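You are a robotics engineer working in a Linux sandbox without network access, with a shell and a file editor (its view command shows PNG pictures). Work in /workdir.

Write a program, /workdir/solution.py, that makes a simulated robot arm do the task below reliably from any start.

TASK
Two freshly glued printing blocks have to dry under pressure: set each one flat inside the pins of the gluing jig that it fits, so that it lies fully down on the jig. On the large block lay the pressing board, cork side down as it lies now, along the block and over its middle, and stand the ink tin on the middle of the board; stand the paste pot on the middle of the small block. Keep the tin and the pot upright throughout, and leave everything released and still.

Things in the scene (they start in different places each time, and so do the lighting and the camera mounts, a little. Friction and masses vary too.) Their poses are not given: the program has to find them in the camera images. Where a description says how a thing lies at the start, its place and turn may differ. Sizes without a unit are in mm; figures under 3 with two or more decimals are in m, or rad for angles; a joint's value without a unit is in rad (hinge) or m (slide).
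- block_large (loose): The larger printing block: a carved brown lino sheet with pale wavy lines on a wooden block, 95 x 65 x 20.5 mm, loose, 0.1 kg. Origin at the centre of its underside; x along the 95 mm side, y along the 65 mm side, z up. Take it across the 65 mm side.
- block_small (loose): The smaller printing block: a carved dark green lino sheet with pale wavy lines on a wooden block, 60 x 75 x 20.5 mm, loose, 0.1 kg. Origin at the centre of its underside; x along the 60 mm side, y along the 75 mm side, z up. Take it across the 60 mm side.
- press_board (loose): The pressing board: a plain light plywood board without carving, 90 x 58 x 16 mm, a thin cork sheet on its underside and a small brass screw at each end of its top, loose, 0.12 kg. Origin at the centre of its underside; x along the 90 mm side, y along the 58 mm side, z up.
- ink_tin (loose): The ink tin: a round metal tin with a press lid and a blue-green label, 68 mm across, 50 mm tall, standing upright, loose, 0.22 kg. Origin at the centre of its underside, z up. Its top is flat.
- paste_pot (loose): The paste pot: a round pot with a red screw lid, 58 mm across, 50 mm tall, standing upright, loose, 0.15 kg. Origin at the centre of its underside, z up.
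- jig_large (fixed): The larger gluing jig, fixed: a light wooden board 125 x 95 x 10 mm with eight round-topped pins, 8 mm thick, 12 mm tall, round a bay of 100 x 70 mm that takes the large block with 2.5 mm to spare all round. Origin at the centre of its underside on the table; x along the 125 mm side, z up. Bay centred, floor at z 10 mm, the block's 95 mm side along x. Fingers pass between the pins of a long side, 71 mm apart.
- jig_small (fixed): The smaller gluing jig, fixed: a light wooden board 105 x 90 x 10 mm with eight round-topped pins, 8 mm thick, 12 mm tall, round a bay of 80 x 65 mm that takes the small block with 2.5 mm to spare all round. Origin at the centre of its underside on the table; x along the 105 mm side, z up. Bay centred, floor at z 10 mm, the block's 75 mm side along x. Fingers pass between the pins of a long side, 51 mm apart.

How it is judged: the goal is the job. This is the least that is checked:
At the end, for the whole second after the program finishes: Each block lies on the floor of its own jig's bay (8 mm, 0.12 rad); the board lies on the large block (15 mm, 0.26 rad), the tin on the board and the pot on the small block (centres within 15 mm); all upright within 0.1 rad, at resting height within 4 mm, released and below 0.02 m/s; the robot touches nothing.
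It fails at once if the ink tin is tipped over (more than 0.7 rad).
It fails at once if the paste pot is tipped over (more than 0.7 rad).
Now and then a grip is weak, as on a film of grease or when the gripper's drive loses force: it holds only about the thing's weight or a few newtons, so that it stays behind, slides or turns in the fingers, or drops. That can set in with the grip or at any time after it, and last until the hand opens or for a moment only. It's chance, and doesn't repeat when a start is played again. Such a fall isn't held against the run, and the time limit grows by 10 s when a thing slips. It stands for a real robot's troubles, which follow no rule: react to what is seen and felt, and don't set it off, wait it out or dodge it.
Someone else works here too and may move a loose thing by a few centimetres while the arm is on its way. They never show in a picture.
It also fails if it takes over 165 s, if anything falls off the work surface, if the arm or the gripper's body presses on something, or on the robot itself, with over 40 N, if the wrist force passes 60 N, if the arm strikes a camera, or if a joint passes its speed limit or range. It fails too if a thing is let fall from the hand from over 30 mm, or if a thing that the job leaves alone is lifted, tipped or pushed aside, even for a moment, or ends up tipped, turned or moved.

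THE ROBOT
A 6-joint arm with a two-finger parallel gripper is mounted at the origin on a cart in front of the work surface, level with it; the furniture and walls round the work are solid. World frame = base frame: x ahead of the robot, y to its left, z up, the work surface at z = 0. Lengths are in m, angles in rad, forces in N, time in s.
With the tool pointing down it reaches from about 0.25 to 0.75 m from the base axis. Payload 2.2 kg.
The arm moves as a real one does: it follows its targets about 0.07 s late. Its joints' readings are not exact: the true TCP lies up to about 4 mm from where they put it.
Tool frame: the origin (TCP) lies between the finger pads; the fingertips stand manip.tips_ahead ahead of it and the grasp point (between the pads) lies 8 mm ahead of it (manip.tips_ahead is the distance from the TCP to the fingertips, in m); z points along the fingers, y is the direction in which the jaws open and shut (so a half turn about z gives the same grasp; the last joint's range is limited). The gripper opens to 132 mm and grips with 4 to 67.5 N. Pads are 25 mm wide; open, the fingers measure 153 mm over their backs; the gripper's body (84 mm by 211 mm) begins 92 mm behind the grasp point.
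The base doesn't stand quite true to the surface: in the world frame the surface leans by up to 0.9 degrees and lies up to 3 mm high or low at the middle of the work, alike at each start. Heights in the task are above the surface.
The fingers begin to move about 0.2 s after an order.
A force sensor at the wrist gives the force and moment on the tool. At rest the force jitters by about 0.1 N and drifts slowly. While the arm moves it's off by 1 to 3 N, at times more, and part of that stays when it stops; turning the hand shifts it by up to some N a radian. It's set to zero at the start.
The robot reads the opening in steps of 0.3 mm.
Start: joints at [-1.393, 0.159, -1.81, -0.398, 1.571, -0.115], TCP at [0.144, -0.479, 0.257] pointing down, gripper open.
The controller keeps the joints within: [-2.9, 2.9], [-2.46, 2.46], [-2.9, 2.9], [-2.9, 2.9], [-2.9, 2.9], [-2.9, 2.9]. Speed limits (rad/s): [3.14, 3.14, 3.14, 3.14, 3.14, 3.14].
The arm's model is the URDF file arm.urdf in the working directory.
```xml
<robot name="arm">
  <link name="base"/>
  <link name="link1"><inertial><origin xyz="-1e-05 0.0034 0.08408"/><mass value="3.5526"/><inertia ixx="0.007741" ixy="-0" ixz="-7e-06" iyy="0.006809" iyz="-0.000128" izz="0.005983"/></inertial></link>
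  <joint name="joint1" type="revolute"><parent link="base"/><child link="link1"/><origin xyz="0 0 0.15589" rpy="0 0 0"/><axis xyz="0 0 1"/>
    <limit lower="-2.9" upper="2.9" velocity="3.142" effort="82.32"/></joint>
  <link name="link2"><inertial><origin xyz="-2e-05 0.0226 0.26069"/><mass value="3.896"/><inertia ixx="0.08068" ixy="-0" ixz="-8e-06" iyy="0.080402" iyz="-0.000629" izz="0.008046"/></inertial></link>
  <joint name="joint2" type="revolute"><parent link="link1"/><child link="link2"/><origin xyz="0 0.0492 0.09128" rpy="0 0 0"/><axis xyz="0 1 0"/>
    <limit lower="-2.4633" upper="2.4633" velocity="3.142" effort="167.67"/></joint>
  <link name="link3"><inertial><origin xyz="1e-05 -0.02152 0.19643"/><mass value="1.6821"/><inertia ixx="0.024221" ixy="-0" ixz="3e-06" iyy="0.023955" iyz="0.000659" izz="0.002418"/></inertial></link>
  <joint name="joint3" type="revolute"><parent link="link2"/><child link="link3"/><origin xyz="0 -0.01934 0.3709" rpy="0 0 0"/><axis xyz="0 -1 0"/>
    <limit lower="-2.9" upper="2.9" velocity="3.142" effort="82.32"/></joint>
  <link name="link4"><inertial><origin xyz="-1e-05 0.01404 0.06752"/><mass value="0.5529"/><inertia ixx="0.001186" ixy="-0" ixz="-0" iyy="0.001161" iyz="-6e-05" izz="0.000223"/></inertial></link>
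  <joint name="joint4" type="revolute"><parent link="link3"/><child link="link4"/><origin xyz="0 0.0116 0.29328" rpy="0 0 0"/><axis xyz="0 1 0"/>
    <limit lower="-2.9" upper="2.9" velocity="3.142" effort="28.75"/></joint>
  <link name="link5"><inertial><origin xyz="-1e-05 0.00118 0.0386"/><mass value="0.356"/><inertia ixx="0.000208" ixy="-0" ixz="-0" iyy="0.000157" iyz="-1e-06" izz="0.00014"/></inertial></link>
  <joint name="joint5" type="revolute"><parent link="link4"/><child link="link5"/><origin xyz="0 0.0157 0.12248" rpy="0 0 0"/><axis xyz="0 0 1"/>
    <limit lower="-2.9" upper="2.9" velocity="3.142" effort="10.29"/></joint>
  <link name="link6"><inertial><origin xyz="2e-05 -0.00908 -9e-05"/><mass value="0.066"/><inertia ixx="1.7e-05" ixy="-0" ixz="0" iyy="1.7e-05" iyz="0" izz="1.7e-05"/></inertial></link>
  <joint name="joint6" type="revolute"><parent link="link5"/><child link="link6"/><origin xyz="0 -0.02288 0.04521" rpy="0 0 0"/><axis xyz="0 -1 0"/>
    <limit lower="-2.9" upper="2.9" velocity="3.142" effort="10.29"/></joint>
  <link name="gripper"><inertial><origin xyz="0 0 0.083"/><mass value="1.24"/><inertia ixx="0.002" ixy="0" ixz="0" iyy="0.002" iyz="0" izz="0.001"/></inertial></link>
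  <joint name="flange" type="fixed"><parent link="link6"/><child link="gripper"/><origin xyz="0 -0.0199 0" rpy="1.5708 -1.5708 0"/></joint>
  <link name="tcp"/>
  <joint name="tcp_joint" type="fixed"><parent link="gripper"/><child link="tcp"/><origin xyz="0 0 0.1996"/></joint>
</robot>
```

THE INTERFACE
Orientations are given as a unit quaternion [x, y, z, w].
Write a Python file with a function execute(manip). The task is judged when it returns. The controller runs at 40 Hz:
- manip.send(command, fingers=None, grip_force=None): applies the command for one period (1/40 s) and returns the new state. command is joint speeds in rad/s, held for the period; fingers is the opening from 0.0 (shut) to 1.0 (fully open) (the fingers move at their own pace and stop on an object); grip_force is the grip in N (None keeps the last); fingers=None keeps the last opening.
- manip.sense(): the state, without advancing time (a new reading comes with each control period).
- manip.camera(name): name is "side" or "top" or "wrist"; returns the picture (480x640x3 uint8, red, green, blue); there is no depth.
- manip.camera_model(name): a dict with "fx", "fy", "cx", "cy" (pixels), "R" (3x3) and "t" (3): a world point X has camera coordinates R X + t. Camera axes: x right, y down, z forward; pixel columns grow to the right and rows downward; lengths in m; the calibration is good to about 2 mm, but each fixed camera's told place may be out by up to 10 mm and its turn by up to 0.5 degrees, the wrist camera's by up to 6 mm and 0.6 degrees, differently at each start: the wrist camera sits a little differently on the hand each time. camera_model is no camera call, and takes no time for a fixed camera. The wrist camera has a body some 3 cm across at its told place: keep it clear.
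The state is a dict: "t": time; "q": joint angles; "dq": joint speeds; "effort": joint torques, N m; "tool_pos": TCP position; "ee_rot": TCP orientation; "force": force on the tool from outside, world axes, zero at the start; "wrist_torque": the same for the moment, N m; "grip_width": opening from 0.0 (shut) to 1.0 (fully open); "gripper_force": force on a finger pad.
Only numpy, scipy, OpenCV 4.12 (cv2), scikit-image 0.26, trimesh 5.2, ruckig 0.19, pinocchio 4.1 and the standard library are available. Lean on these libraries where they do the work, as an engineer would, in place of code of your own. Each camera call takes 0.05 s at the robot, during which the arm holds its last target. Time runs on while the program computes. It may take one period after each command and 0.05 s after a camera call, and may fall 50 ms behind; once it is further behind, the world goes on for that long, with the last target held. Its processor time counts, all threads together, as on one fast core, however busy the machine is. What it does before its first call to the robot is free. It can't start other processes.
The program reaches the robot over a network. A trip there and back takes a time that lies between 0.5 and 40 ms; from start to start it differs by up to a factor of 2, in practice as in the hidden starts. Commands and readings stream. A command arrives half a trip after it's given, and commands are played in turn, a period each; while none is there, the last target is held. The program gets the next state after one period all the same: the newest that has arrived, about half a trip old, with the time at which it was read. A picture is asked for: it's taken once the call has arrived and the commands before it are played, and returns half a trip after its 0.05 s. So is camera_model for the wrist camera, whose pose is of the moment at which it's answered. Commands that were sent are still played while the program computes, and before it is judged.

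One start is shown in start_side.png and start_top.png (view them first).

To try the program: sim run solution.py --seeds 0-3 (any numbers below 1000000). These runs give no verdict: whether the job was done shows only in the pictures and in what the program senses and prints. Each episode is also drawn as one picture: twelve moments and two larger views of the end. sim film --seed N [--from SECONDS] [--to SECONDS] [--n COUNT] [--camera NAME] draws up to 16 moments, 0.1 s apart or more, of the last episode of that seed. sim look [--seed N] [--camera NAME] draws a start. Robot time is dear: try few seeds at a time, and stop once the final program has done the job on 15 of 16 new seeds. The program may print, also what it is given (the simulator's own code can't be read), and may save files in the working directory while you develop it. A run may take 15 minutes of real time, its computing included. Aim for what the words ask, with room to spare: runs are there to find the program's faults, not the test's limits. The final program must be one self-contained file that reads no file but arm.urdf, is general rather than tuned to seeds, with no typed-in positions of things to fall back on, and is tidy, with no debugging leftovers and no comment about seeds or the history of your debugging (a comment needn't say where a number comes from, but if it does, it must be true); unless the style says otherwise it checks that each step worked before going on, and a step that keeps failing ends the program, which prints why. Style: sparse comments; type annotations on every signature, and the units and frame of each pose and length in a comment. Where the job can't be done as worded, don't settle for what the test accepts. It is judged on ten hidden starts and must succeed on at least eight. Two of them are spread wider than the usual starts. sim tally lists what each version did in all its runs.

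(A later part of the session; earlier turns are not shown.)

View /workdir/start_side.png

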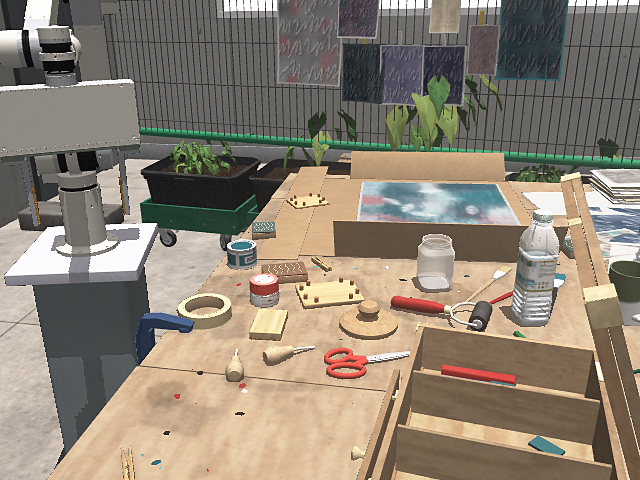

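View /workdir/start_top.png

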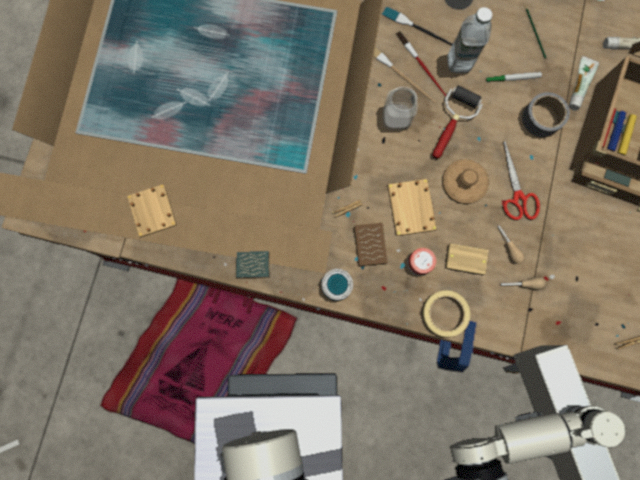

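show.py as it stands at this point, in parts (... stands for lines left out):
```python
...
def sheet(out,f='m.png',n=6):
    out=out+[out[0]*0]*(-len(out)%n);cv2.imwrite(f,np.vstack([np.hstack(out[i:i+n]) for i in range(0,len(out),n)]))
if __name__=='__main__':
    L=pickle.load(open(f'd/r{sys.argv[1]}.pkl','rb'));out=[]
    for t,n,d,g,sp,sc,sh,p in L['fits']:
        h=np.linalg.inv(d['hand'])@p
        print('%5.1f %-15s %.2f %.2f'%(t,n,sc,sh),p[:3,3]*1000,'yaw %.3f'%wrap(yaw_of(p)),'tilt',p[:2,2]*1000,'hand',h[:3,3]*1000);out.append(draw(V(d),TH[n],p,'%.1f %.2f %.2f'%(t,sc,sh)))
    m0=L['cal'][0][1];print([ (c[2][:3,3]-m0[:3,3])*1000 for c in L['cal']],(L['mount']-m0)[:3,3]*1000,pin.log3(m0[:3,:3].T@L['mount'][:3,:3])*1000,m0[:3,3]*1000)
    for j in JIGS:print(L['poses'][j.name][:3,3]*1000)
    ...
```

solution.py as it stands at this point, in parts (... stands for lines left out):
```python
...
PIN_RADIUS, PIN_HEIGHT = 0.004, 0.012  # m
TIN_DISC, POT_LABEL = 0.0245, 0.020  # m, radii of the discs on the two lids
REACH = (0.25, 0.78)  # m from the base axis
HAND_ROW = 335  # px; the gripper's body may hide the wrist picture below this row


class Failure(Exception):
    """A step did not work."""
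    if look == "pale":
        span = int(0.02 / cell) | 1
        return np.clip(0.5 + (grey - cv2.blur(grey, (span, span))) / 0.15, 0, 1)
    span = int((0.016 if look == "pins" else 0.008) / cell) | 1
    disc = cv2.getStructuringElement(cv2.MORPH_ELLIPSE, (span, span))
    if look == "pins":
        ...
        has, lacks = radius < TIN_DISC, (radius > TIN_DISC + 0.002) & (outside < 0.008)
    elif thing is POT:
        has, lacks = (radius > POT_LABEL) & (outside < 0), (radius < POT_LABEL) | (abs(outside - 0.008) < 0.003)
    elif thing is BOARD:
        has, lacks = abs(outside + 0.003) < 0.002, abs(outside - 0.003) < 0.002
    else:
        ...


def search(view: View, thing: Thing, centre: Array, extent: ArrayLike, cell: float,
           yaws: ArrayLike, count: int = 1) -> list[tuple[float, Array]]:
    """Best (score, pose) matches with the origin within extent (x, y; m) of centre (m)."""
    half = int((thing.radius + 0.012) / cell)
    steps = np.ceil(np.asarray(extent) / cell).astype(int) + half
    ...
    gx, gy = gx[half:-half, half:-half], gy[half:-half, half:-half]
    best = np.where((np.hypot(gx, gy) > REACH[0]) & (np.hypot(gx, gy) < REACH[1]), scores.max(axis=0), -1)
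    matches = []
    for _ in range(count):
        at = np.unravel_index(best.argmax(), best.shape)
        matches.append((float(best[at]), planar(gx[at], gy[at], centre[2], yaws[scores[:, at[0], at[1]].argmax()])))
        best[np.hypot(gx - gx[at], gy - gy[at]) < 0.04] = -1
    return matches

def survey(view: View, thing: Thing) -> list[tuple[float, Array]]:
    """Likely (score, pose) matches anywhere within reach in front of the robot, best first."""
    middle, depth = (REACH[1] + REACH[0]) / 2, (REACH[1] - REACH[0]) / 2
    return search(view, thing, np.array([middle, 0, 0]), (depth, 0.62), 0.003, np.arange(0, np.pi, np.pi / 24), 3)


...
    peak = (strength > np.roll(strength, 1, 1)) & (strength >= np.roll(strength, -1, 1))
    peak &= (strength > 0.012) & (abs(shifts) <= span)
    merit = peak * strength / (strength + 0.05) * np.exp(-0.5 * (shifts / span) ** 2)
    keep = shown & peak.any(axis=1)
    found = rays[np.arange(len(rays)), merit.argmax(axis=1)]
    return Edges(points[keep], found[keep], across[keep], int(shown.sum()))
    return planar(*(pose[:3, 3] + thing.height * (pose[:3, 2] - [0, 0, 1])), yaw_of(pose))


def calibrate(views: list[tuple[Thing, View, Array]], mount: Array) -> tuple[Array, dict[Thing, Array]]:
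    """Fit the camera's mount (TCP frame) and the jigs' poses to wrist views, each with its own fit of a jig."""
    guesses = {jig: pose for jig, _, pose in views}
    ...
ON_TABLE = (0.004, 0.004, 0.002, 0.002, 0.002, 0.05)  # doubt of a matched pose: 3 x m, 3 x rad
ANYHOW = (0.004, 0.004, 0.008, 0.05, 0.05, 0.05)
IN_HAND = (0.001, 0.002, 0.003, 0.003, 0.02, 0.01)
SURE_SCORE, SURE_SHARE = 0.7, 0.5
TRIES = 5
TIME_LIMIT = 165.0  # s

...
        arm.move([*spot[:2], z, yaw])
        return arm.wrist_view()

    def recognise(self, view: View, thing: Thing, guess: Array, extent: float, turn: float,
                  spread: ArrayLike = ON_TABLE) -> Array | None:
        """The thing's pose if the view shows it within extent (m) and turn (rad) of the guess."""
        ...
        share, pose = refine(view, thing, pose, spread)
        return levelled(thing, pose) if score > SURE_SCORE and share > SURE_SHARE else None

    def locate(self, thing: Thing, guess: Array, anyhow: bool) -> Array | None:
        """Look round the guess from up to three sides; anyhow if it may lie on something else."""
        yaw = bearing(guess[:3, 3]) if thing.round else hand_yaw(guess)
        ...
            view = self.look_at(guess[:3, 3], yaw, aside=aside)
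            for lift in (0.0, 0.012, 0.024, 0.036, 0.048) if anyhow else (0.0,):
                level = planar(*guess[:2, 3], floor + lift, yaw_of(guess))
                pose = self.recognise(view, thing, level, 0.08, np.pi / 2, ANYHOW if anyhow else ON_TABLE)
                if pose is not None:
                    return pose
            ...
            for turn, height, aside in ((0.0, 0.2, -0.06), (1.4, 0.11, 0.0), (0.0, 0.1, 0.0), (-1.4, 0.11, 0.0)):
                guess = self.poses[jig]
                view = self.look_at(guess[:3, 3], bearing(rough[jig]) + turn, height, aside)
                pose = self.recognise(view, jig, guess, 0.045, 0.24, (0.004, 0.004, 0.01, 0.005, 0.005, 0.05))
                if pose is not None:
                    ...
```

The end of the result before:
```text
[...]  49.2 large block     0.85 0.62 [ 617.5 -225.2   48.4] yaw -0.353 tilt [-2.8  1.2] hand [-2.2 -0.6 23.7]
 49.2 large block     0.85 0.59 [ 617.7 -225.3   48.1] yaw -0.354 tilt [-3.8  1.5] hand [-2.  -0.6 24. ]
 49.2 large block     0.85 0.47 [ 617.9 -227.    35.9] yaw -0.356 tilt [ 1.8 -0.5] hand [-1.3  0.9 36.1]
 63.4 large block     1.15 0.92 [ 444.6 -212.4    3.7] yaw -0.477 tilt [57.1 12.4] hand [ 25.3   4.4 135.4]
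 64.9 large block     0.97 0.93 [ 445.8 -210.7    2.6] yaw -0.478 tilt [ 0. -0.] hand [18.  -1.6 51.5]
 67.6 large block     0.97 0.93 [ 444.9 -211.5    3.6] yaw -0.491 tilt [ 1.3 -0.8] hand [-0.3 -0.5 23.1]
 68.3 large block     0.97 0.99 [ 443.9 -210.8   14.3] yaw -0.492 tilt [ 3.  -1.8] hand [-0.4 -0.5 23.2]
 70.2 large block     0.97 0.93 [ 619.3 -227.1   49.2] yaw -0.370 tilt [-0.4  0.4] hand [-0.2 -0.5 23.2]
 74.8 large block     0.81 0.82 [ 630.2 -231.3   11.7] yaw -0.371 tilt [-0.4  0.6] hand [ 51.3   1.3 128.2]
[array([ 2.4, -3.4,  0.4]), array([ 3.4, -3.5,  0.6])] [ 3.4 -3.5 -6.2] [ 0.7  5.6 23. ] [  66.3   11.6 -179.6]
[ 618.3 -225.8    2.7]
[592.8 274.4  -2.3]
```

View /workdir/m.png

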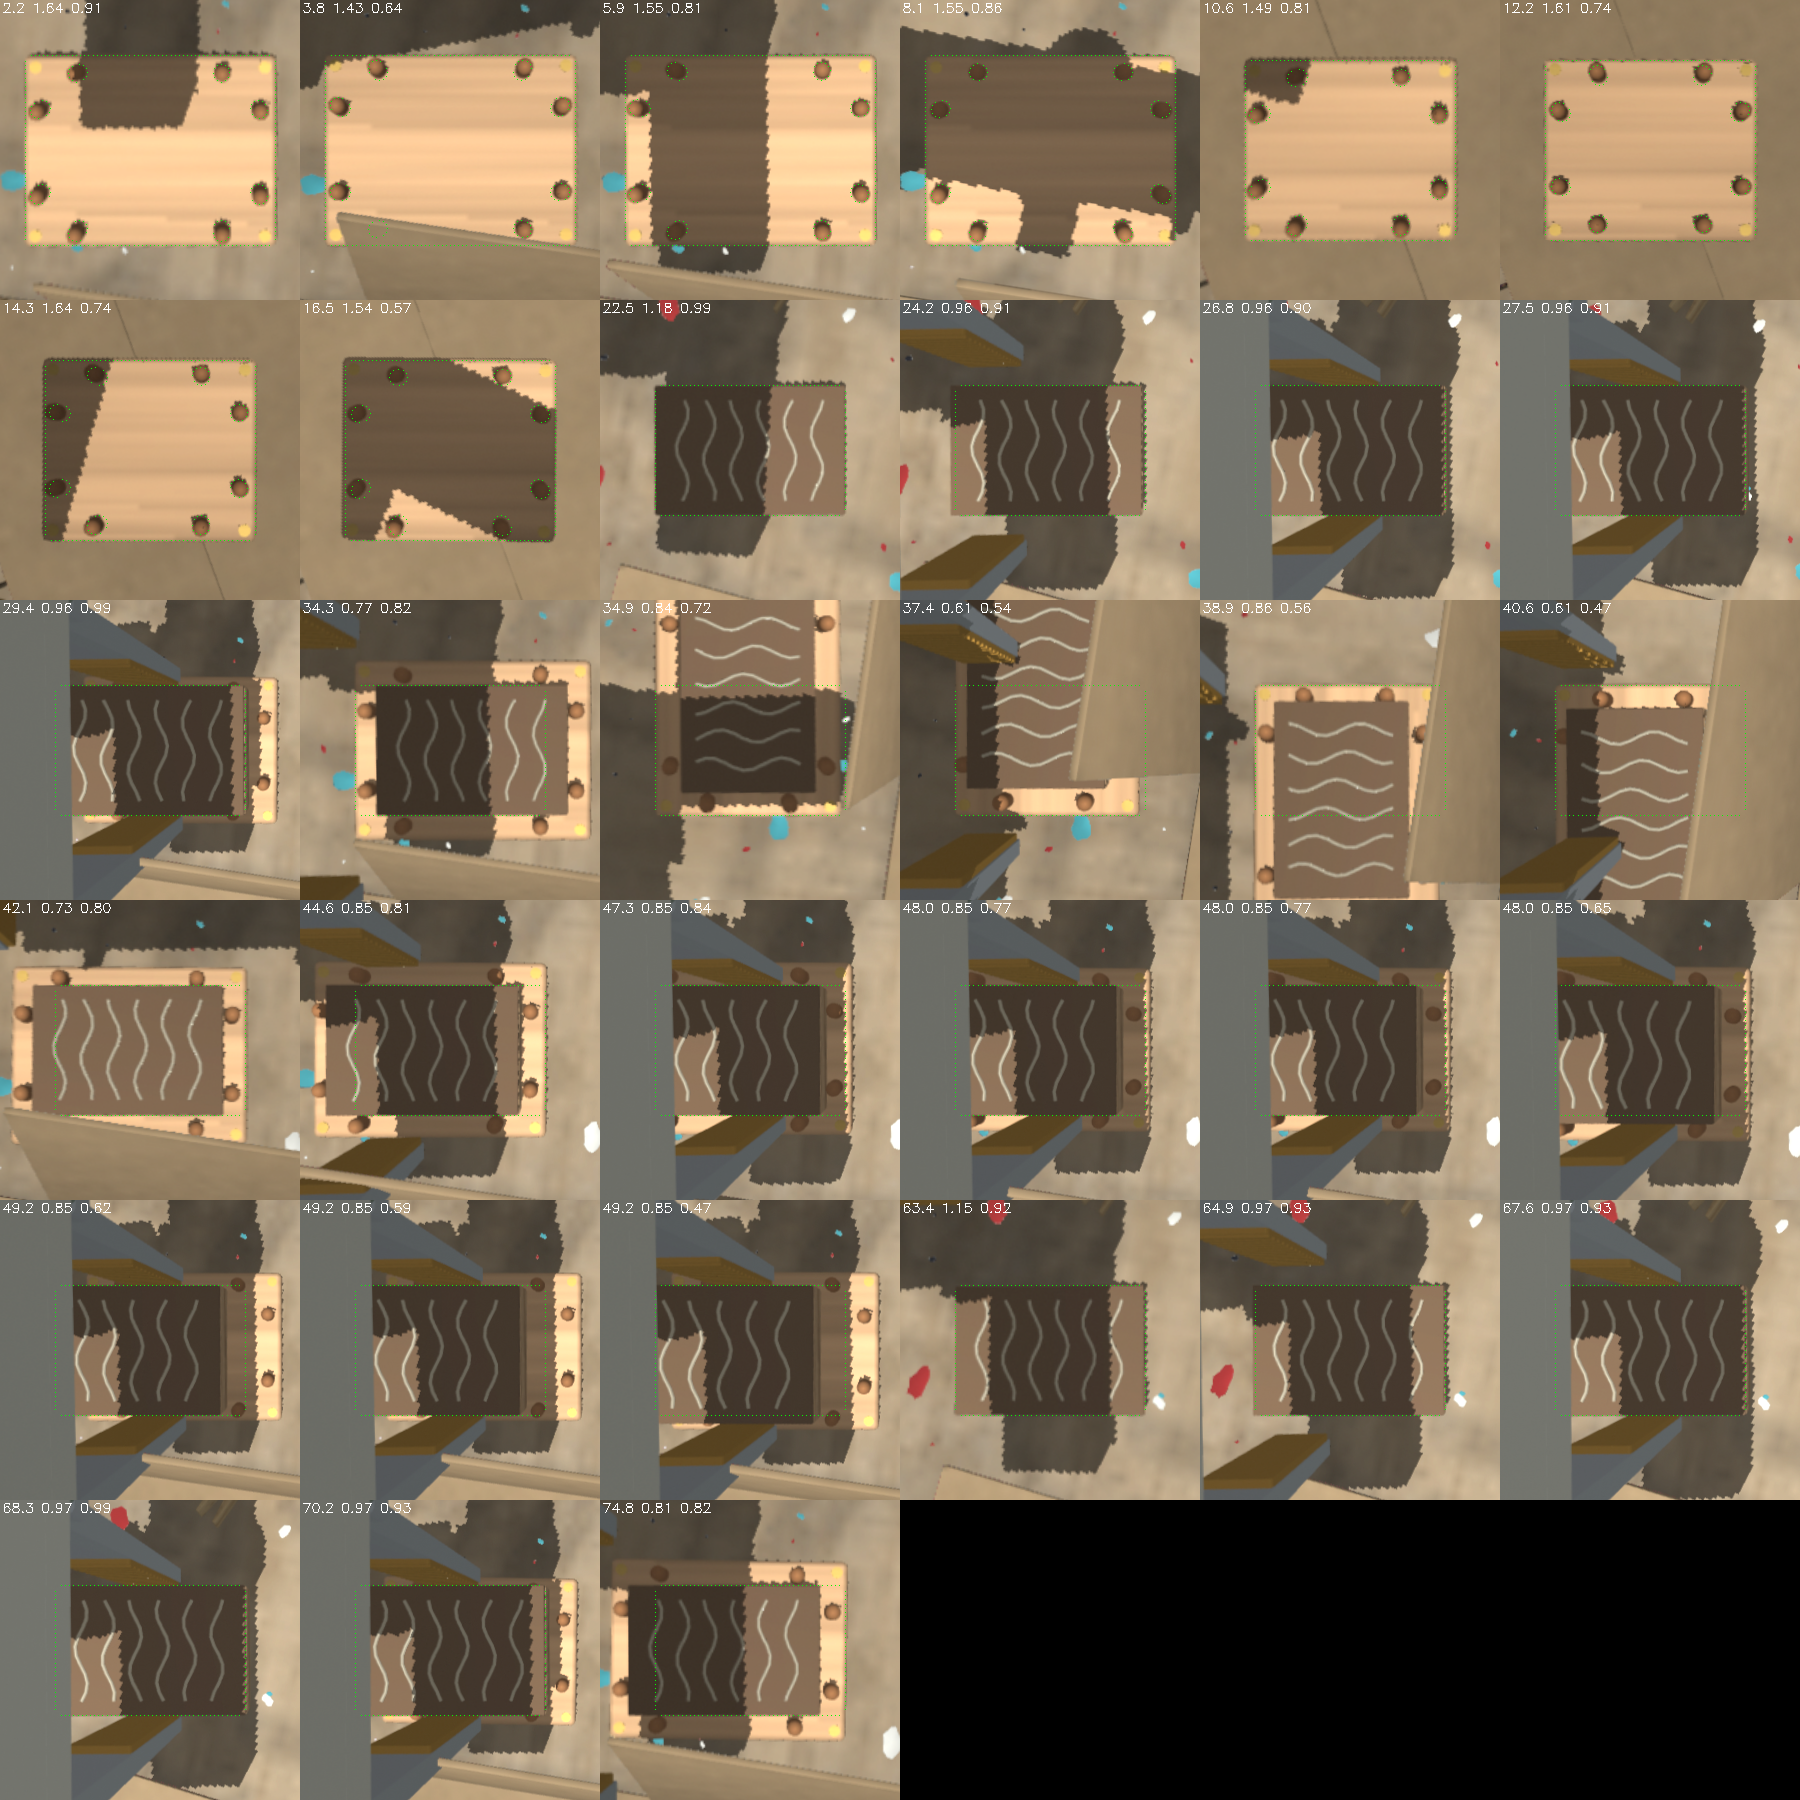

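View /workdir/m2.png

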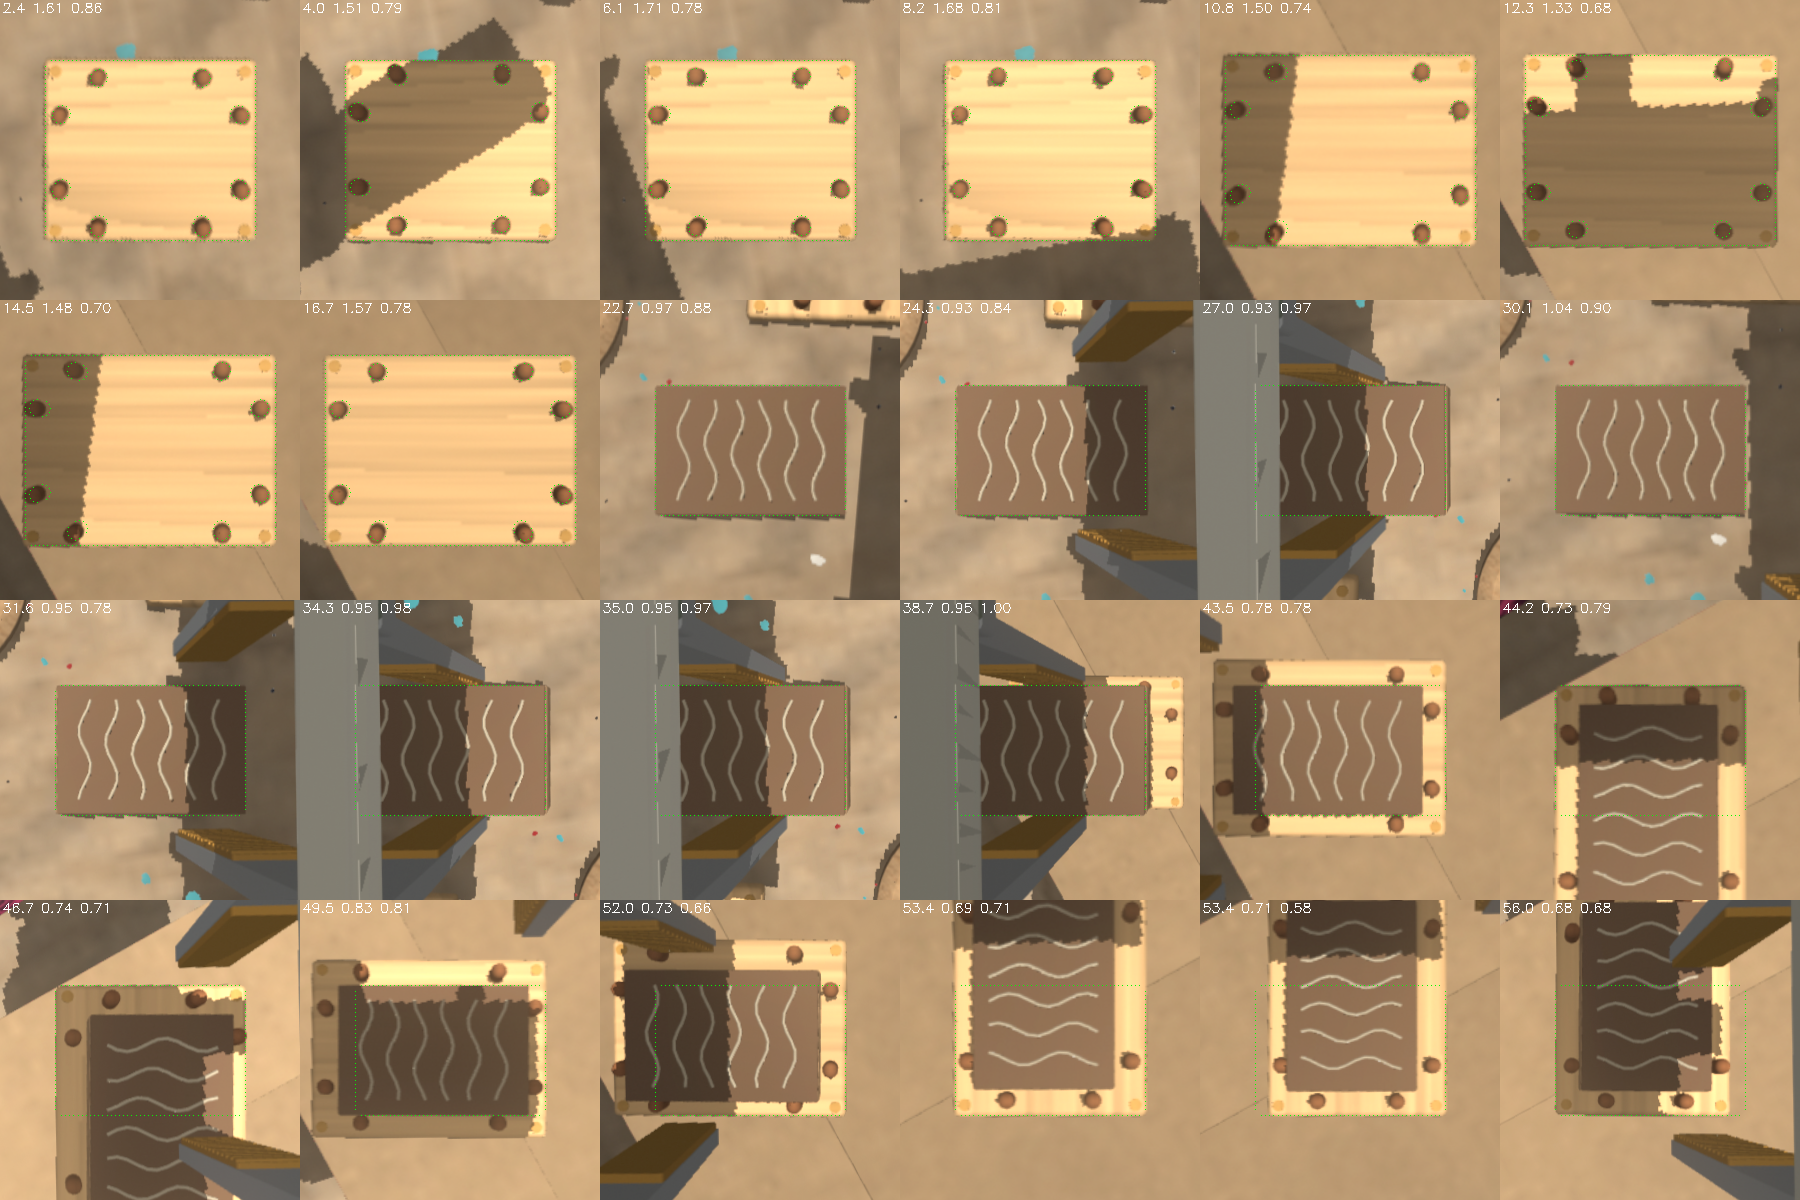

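```bash
cd /workdir; cat > st.py <<'E'
import pickle,sys,numpy as np
np.set_printoptions(precision=1,suppress=True,linewidth=160)
S=np.array(pickle.load(open(f'd/r{sys.argv[1]}.pkl','rb'))['steps'])
for s in S[(S[:,0]>float(sys.argv[2]))&(S[:,0]<float(sys.argv[3]))][::int(sys.argv[4]) if len(sys.argv)>4 else 2]: print('%.2f'%s[0],s[1:4]*1000,(s[5:8]-s[1:4])*1000,s[8:11],'w %.1f f %.1f'%(s[11]*1000,s[12]))
E
python st.py 4 25.8 28.8; python st.py 4 39.5 42.6 3
python - <<'E'
s=open('solution.py').read()
def rep(a,b):
    global s
    assert s.count(a)==1,(s.count(a),a)
    s=s.replace(a,b)
def between(a,b,new):
    global s
    i=s.index(a);j=s.index(b,i);s=s[:i]+new+s[j:]
between('    span = int((0.016 if','\n\n@cache','''    span = int(0.016 / cell) | 1 if look == "pins" else 3
    disc = cv2.getStructuringElement(cv2.MORPH_ELLIPSE if look == "pins" else cv2.MORPH_RECT, (span, span))
    if look == "pins":
        return np.clip(cv2.morphologyEx(grey, cv2.MORPH_BLACKHAT, disc) / 0.35, 0, 1)
    lines = np.clip(cv2.morphologyEx(grey, cv2.MORPH_TOPHAT, disc) / 0.1 - 0.4, 0, 1)
    brown = np.clip((red - 0.02) / 0.08, 0, 1) * np.clip((0.55 - red) / 0.1, 0, 1)
    return np.clip(3 * cv2.blur(lines * brown, (3, 3)), 0, 1)
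''')
rep('''    elif thing is BOARD:''','''    elif thing is BLOCK_LARGE:
        has, lacks = outside < -0.008, abs(outside + 0.002) < 0.002
    elif thing is BOARD:''')
rep("yaws: ArrayLike, count: int = 1)","yaws: ArrayLike, apart: float)")
rep('"""Best (score, pose) matches with the origin within extent (x, y; m) of centre (m)."""','"""The three best (score, pose) matches, apart m from each other, within extent (x, y; m) of centre (m)."""')
rep("for _ in range(count):\n        at","for _ in range(3):\n        at")
rep("< 0.04] = -1","< apart] = -1")
rep("np.pi / 24), 3)","np.pi / 24), 0.04)")
rep('''    keep = shown & peak''','''    if not thing.round and not thing.pins:
        merit *= np.exp(-0.2 * shifts)  # its side and its shadow add edges just outside the true one
    keep = shown & peak''')
between("    def recognise(","    def locate(","")
rep('''def calibrate(''','''def recognise(view: View, thing: Thing, guess: Array, extent: float, turn: float, spread: ArrayLike) -> Array | None:
    """The thing's pose if the view shows it within extent (m) and turn (rad) of the guess."""
    yaws = wrap(yaw_of(guess) + np.arange(-turn, turn + 0.01, 0.06))
    matches = search(view, thing, guess[:3, 3], (extent, extent), 0.0015, yaws, 0.006)
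    fits = [(score, *refine(view, thing, pose, spread)) for score, pose in matches if score > matches[0][0] - 0.25]
    score, share, pose = max(fits, key=lambda fit: fit[0] + 2 * fit[1])
    return levelled(thing, pose) if score > SURE_SCORE and share > SURE_SHARE else None


def calibrate(''')
s=s.replace("self.recognise(","recognise(")
rep("SURE_SCORE, SURE_SHARE = 0.7, 0.5\n","")
rep("below this row\n","below this row\nSURE_SCORE, SURE_SHARE = 0.7, 0.5  # least match score and share of edges that count as seen\n")
open('solution.py','w').write(s)
E
cat > t3.py <<'E'
from show import *
out=[]
for r in sys.argv[2:]:
  L=pickle.load(open(f'd/r{r}.pkl','rb'));last=None
  for t,n,d,g,sp,sc,sh,p in L['fits']:
    if sys.argv[1] not in n or t==last or sp[0]==.001 or (d['hand'][2,3]-p[2,3])<.035:continue
    last=t;v=V(d);th=TH[n];g=g.copy()
    for j in JIGS:
        if th is BLOCK_LARGE and j is JIG_LARGE and np.linalg.norm(L['poses'][j.name][:2,3]-g[:2,3])<.06:g[2,3]=L['poses'][j.name][2,3]+.01
    M=search(v,th,g[:3,3],(.06,.06),.0015,np.arange(-1.57,1.57,.06),.006);F=[(s,*refine(v,th,p,ON_TABLE)) for s,p in M]
    s,sh,p=max(F,key=lambda f:f[0]+2*f[1]);print(r,'%.1f'%t,['%.2f %.2f'%f[:2] for f in F],p[:3,3]*1000);out.append(draw(v,th,p,'%.1f %.2f %.2f'%(t,s,sh)))
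sheet(out)
E
python t1.py | awk '{print $1,$4}' | tr '\n' ';'; python t3.py block 3 4 5
```

View /workdir/m.png

```text
25.81 [ 524.7 -341.8   35.2] [ 0.5 -0.1  2.7] [-0.3  0.5  0.1] w 75.9 f 0.0
25.86 [ 524.7 -342.2   34. ] [0.5 0.4 2.4] [-0.   0.3  0.1] w 75.9 f 0.0
25.91 [ 524.7 -342.7   32.7] [0.5 0.8 2.2] [-0.   0.4 -0.2] w 75.9 f 0.0
25.96 [ 524.7 -343.1   31.5] [0.4 1.3 1.9] [ 0.4 -0.1  0.4] w 75.9 f 0.0
26.01 [ 524.7 -343.6   30.2] [0.3 1.8 1.7] [ 0.1 -0.   0.3] w 75.9 f 0.0
26.06 [ 524.7 -344.    29. ] [0.2 2.3 1.5] [ 1.  -0.3  0. ] w 75.9 f 0.0
26.11 [ 524.8 -344.5   27.7] [0.1 2.9 1.2] [ 0.2 -0.1 -0.1] w 75.9 f 0.0
26.16 [ 524.8 -345.    26.6] [-0.1  3.5  0.7] [-0.3 -0.1 -0. ] w 75.9 f 0.0
26.21 [ 524.9 -345.5   26.2] [-0.1  3.9 -0.3] [ 0.4  0.7 -0.4] w 75.9 f 0.0
26.26 [ 525.  -346.    26.1] [ 0.3  4.1 -0.9] [ 0.3  0.2 -0.5] w 75.9 f 0.0
26.31 [ 525.  -346.    26.1] [ 0.9  3.4 -0.8] [ 0.8 -0.  -0.4] w 75.9 f 0.0
26.36 [ 525.  -346.    26.1] [ 1.3  2.5 -0.2] [ 0.3  0.2 -0. ] w 75.9 f 0.0
26.41 [ 525.  -346.    26.1] [1.3 1.8 0.1] [-0.2 -0.3 -0.2] w 75.9 f 0.0
26.46 [ 525.  -346.    26.1] [1.1 1.4 0.1] [-0.1  0.   0. ] w 75.9 f 0.0
26.51 [ 525.  -346.    26.1] [0.9 1.  0.2] [-0.3  0.2 -0.3] w 71.4 f 0.0
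26.56 [ 525.  -346.    26.1] [0.8 0.7 0.2] [-0.6 -1.3 -0.9] w 64.6 f 30.0
26.61 [ 525.  -346.    26.1] [0.6 0.4 0.2] [ 0.   0.3 -0.8] w 64.6 f 30.0
26.66 [ 525.  -346.    26.1] [0.5 0.2 0.2] [ 0.1 -0.  -0.1] w 64.6 f 30.0
26.71 [ 525.  -346.    26.1] [0.4 0.1 0.2] [-0.3 -0.1 -0.1] w 64.6 f 30.0
26.76 [ 525.  -346.    26.1] [ 0.3 -0.   0.2] [-0.1  0.  -0. ] w 64.6 f 12.6
26.81 [ 525.  -346.    26.1] [ 0.3 -0.1  0.2] [-0.1 -0.1 -0.2] w 64.9 f 3.0
26.86 [ 525.  -346.    26.1] [ 0.5 -0.4  0.4] [-0.1  0.1  0.1] w 64.9 f 2.3
26.91 [ 525.  -346.    26.1] [ 0.6 -0.5  0.6] [-0.  -0.1  0.1] w 64.9 f 2.2
27.02 [ 525.  -346.    26.1] [ 0.6 -0.5  0.6] [ 0.1  0.1 -0.3] w 64.9 f 2.2
27.07 [ 525.  -346.    26.3] [ 0.6 -0.5  0.4] [ 0.1  0.3 -0.2] w 64.9 f 2.2
27.12 [ 525.  -346.    27.4] [ 0.6 -0.5 -0.6] [-0.1 -0.1 -0.3] w 64.9 f 2.2
27.18 [ 525.  -346.    29.5] [ 0.6 -0.5 -2.7] [ 0.   0.1 -0.1] w 64.9 f 2.2
27.23 [ 525.  -346.    32.3] [ 0.4 -0.4 -5.4] [ 0.2 -0.1 -1.1] w 64.9 f 2.2
27.27 [ 525. -346.   35.] [-0.1  0.  -6.7] [ 0.3  0.5 -1.4] w 64.9 f 2.2
27.32 [ 525.  -346.    36.6] [-0.1  0.  -5.2] [-0.2 -0.1 -0.2] w 64.9 f 2.2
27.38 [ 525.  -346.    37.1] [ 0.5 -0.4 -2.4] [-0.5  0.4  0.4] w 64.9 f 2.2
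27.43 [ 525.  -346.    37.1] [ 1.  -0.8  0.1] [0.2 0.2 0.9] w 64.6 f 2.1
27.48 [ 525.  -346.    37.1] [ 1.3 -1.2  1.3] [-2.2 -1.2  6.2] w 60.6 f 3.3
27.52 [ 525.  -346.    37.1] [ 1.7 -1.4  2.1] [-0.4 -1.   2. ] w 33.1 f 0.3
27.57 [ 525.  -346.    37.1] [ 1.5 -1.3  2. ] [-0.2  0.   1.8] w 11.8 f 0.7
27.62 [ 525.  -346.    37.1] [ 1.5 -1.3  2. ] [-1.1  0.1  3.5] w 4.0 f 1.8
27.74 [ 525.  -346.    37.1] [ 1.4 -1.2  1.9] [-1.1  0.1  4.7] w 0.5 f 2.2
27.79 [ 525.  -346.    37.1] [ 1.4 -1.3  2. ] [-0.7 -0.   4.6] w 0.5 f 2.2
27.84 [ 525.  -346.    37.1] [ 1.4 -1.3  2. ] [-0.6 -0.2  4.5] w 0.5 f 2.2
27.89 [ 525.  -346.    37.1] [ 1.4 -1.3  2. ] [-0.4 -0.3  4.6] w 0.5 f 2.2
27.94 [ 525.  -346.    37.1] [ 1.5 -1.2  2. ] [1.  0.1 4.3] w 1.6 f 2.0
27.99 [ 525.  -346.    37.1] [ 1.5 -1.2  2. ] [0.7 0.1 4.7] w 10.0 f 2.2
28.04 [ 525.  -346.    37.1] [ 1.5 -1.2  2. ] [1.  0.3 5.3] w 22.1 f 2.6
28.09 [ 525.  -346.    37.1] [ 1.5 -1.2  2. ] [1.1 0.2 6.1] w 35.5 f 2.9
28.14 [ 525.  -346.    37.1] [ 1.5 -1.3  2. ] [ 1.3 -0.1  6.8] w 49.5 f 3.3
28.19 [ 525.  -346.    37.1] [ 1.5 -1.3  2.1] [1.4 0.2 7.5] w 63.5 f 3.7
28.24 [ 525.  -346.    37.1] [ 1.5 -1.3  2.1] [ 1.4 -0.   7.9] w 71.6 f 3.9
28.29 [ 525.  -346.    37.1] [ 1.5 -1.3  2.1] [ 1.4 -0.3  8.2] w 74.6 f 3.9
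28.34 [ 525.  -346.    37.1] [ 1.5 -1.3  2.1] [ 1.4 -0.2  7.7] w 75.4 f 3.8
28.39 [ 525.  -346.    37.1] [ 1.5 -1.3  2.1] [ 1.3 -0.3  7.7] w 75.9 f 3.7
28.44 [ 525.  -346.    37.2] [ 1.5 -1.3  2. ] [ 1.4 -0.3  7.6] w 75.9 f 3.7
28.49 [ 525.  -346.    37.7] [ 1.5 -1.3  1.5] [ 1.1 -0.4  7.6] w 75.9 f 3.7
28.54 [ 525.  -346.    39.8] [ 1.4 -1.2 -0.5] [ 1.3 -1.3  5.4] w 75.9 f 2.5
28.59 [ 525.  -346.    44.1] [ 0.6 -0.6 -4.7] [ 0.2 -0.  -0.4] w 75.9 f 0.0
28.64 [ 525.  -346.    50.7] [-0.5  0.3 -9.9] [ 0.1 -0.9 -1.4] w 77.0 f 0.0
28.69 [ 525.  -346.    59.8] [ -1.5   1.1 -14.7] [-0.  -0.2 -1.5] w 85.6 f 0.0
28.74 [ 525.  -346.    70.9] [ -2.3   1.8 -18.7] [-0.7  0.1 -1.1] w 97.2 f 0.0
28.79 [ 525.  -346.    83.2] [ -2.5   1.9 -21. ] [ 0.3  0.7 -0.6] w 102.9 f 0.0
39.51 [577.8 253.   50.1] [-0.   0.2  1. ] [ 0.3  0.8 -1.3] w 64.6 f 29.9
39.58 [577.8 253.   50. ] [ 0.1  0.2 -0.6] [ 0.4  1.  -1.2] w 64.6 f 29.9
39.66 [577.8 253.   50. ] [ 0.4  0.3 -0.4] [ 0.2  1.  -0.7] w 64.6 f 29.9
39.73 [577.8 253.   50. ] [ 0.4  0.3 -0.4] [ 0.3  1.3 -0.7] w 64.6 f 29.9
39.81 [577.7 252.9  49.8] [ 0.5  0.4 -0.2] [ 0.3  1.1 -0.4] w 64.6 f 29.9
39.88 [577.5 252.8  48.9] [0.7 0.5 0.8] [ 0.1  1.  -0.5] w 64.6 f 29.9
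39.96 [577.4 252.6  47.8] [0.9 0.7 1.8] [ 0.3  0.9 -0.6] w 64.6 f 29.9
40.03 [577.2 252.5  46.8] [1.  0.8 2.7] [ 0.6  1.  -0.6] w 64.6 f 29.9
40.11 [577.  252.4  45.7] [1.3 0.9 3.6] [-0.   1.1 -0.4] w 64.6 f 29.9
40.18 [576.9 252.3  44.7] [1.2 1.  3.4] [ 0.3  1.3 -0.9] w 64.6 f 29.9
40.26 [576.8 252.2  43.6] [0.8 0.8 2.8] [ 0.   1.2 -0.3] w 64.6 f 29.9
40.33 [576.9 252.2  42.6] [0.5 0.7 2.4] [ 0.1  1.  -0.7] w 64.6 f 29.9
40.41 [577.  252.2  41.5] [0.3 0.7 2.1] [ 0.3  1.  -0.2] w 64.6 f 29.9
40.48 [577.2 252.2  40.5] [0.2 0.7 1.9] [ 0.2  1.1 -0.7] w 64.6 f 29.9
40.56 [577.3 252.3  39.4] [0.1 0.7 1.7] [ 0.4  0.6 -0.7] w 64.6 f 29.9
40.63 [577.5 252.3  38.4] [-0.1  0.6  1.6] [ 0.4  0.8 -0.5] w 64.6 f 29.9
40.71 [577.6 252.3  37.3] [-0.2  0.6  1.4] [ 0.1  1.  -0.8] w 64.6 f 29.9
40.78 [577.7 252.3  36.3] [-0.3  0.6  1.4] [ 0.3  1.4 -0.5] w 64.6 f 29.9
40.86 [577.8 252.3  35.2] [-0.4  0.6  1.3] [ 0.3  1.2 -0.4] w 64.6 f 29.9
40.93 [578.  252.3  34.2] [-0.5  0.6  1.2] [ 0.2  0.8 -0.4] w 64.6 f 29.9
41.01 [578.1 252.3  33.1] [-0.5  0.6  1.2] [0.5 1.3 1.2] w 64.6 f 29.9
41.08 [578.1 252.3  32.8] [0.2 0.9 1.4] [-1.   0.3  8.1] w 64.6 f 29.9
41.16 [578.1 252.3  32.8] [0.4 0.9 1.4] [-1.1  0.4  7.8] w 64.6 f 29.9
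41.23 [578.1 252.3  32.8] [0.4 0.9 1.4] [-1.1  0.4  7.8] w 64.6 f 29.9
41.31 [578.1 252.3  32.9] [0.3 0.9 1.3] [-1.   0.4  7.6] w 64.6 f 29.9
41.38 [578.1 252.3  33.6] [0.3 0.9 0.6] [-1.3  0.3  7.8] w 64.6 f 29.9
41.46 [578.1 252.3  33.6] [0.4 0.9 0.6] [-1.   0.3  8. ] w 64.6 f 29.9
41.53 [578.1 252.3  33.6] [0.4 0.9 0.6] [-1.3  0.5  7.7] w 64.6 f 29.9
41.61 [578.1 252.3  33.6] [0.4 0.9 0.6] [-1.2  0.4  7.8] w 64.6 f 29.9
41.68 [578.1 252.3  33.6] [0.1 0.9 0.2] [-0.7  0.6 -1.4] w 69.2 f 0.0
41.76 [578.1 252.3  33.6] [0.1 0.9 0.3] [-0.1  0.7 -0.2] w 74.6 f 0.0
41.83 [578.1 252.3  33.6] [0.2 0.9 0.4] [0.3 0.8 0.4] w 75.7 f 0.0
41.91 [578.1 252.3  33.7] [0.2 0.9 0.4] [0.2 0.8 0.8] w 75.9 f 0.0
41.98 [578.1 252.3  35. ] [-0.1  0.8 -1.2] [0.6 1.1 0.6] w 75.9 f 0.0
42.06 [578.1 252.3  40.5] [-1.1  0.4 -7.5] [0.3 1.1 0.2] w 75.9 f 0.0
42.13 [578.1 252.3  51.5] [ -2.6  -0.  -15.8] [-0.6  0.8 -1.5] w 75.9 f 0.0
42.21 [578.1 252.3  67.4] [ -2.6  -0.1 -20.9] [ 0.1  0.4 -0.8] w 75.9 f 0.0
42.28 [578.1 252.3  85.9] [ -2.1   0.1 -22.7] [1.5 0.4 1.1] w 75.9 f 0.0
42.36 [578.1 252.3 104. ] [ -1.4   0.4 -21.2] [1.1 0.7 0.1] w 75.9 f 0.0
42.43 [578.1 252.3 118.6] [ -0.6   0.6 -16.6] [-0.3  0.7  1.2] w 75.9 f 0.0
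42.51 [578.1 252.3 128. ] [  0.1   0.9 -10.2] [1.3 0.7 2.1] w 75.9 f 0.0
42.58 [578.1 252.3 132.1] [ 0.6  1.  -4.2] [-0.1  1.8  2. ] w 75.9 f 0.0
0 1.39/0.76;1 1.39/0.77;2 1.30/0.75;3 1.43/0.79;4 1.33/0.75;5 1.31/0.74;6 1.29/0.66;7 1.46/0.71;8 1.41/0.74;9 1.39/0.69;10 1.42/0.76;11 1.40/0.72;12 1.43/0.75;13 1.30/0.72;14 1.40/0.77;15 1.25/0.70;16 1.35/0.72;17 1.34/0.67;18 1.34/0.75;19 1.46/0.75;20 1.11/0.73;21 1.28/0.67;22 1.43/0.75;23 1.37/0.67;24 1.34/0.79;25 1.16/0.69;26 1.41/0.76;27 1.42/0.74;28 1.41/0.71;29 1.47/0.73;30 1.26/0.65;31 1.25/0.64;32 1.17/0.72;33 1.30/0.72;34 1.36/0.69;35 1.41/0.70;36 1.40/0.68;37 1.38/0.67;38 1.32/0.73;39 1.43/0.78;40 1.37/0.71;41 1.34/0.68;42 1.26/0.68;43 1.45/0.73;44 1.34/0.72;45 1.38/0.71;46 1.34/0.69;47 1.41/0.75;3 22.7 ['1.09 0.99', '0.66 0.74', '0.66 0.64'] [ 457.  -216.2    3.2]
3 24.5 ['0.78 1.00', '0.77 0.86', '0.62 0.68'] [ 456.6 -214.7    2.9]
3 35.6 ['1.07 0.98', '0.68 0.68', '0.67 0.69'] [ 458.9 -218.3    2.3]
3 37.3 ['0.77 0.82', '0.74 1.00', '0.60 0.67'] [ 458.9 -216.6    3.1]
3 48.3 ['1.09 0.90', '0.69 0.68', '0.67 0.71'] [ 458.6 -218.2    1.6]
3 50.0 ['0.79 0.88', '0.78 1.00', '0.63 0.70'] [ 458.3 -216.1    3. ]
3 61.1 ['1.10 0.97', '0.69 0.72', '0.69 0.66'] [ 459.1 -218.4    2.3]
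3 62.8 ['0.79 1.00', '0.79 0.91', '0.64 0.71'] [ 458.8 -216.2    2.9]
3 73.8 ['1.11 0.86', '0.69 0.67', '0.68 0.65'] [ 458.7 -218.1    1.5]
3 75.5 ['0.79 0.84', '0.76 1.00', '0.61 0.67'] [ 458.4 -216.1    3.1]
4 22.7 ['1.18 1.00', '0.84 0.66', '0.77 0.59'] [ 525.2 -343.7    2.8]
4 24.3 ['1.08 0.87', '0.76 0.76', '0.70 0.78'] [ 525.3 -342.8    3. ]
4 30.1 ['1.06 1.00', '0.72 0.65', '0.71 0.62'] [ 515.2 -343.5    2.8]
4 31.6 ['1.04 0.87', '0.71 0.62', '0.71 0.73'] [ 515.5 -342.9    3. ]
4 43.5 ['1.00 0.95', '0.73 0.71', '0.71 0.75'] [576.4 252.3  11.4]
4 44.2 ['1.00 0.95', '0.73 0.73', '0.69 0.75'] [576.2 252.3  11.5]
4 46.7 ['0.97 0.93', '0.65 0.62', '0.63 0.70'] [577.8 252.6  11.8]
4 49.5 ['1.11 0.99', '0.87 0.82', '0.75 0.60'] [576.1 254.9  10.9]
4 52.0 ['0.89 0.98', '0.77 0.85', '0.72 0.70'] [574.8 255.8  10.7]
4 53.4 ['1.04 0.89', '0.76 0.71', '0.71 0.74'] [575.9 254.9  11.8]
4 56.0 ['0.95 0.92', '0.70 0.70', '0.64 0.55'] [574.9 255.1  11.6]
5 22.5 ['1.10 0.99', '0.67 0.73', '0.67 0.65'] [ 457.1 -216.2    3.3]
5 24.2 ['0.85 0.98', '0.78 0.87', '0.69 0.62'] [ 456.3 -214.9    2.8]
5 34.3 ['0.90 0.99', '0.64 0.79', '0.63 0.83'] [ 619.6 -227.5   12.9]
5 34.9 ['0.92 0.98', '0.69 0.73', '0.63 0.82'] [ 619.6 -227.2   12.7]
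5 37.4 ['0.67 0.66', '0.53 0.65', '0.49 0.53'] [ 619.4 -227.    14. ]
5 38.9 ['1.00 0.96', '0.72 0.72', '0.71 0.75'] [ 619.9 -227.2   13.8]
5 40.6 ['0.60 0.63', '0.50 0.53', '0.50 0.56'] [ 619.5 -225.6   14.2]
5 42.1 ['0.96 0.97', '0.71 0.78', '0.70 0.65'] [ 620.  -226.4   14.2]
5 44.6 ['0.73 0.96', '0.65 0.86', '0.65 0.79'] [ 619.1 -225.5   12.5]
5 63.4 ['1.06 0.99', '0.85 0.75', '0.75 0.68'] [ 444.7 -211.7    2.2]
5 64.9 ['0.88 0.97', '0.81 0.87', '0.68 0.58'] [ 445.  -210.2    2.7]
5 74.8 ['1.00 0.88', '0.68 0.75', '0.67 0.81'] [ 618.2 -226.7   13.4]
```

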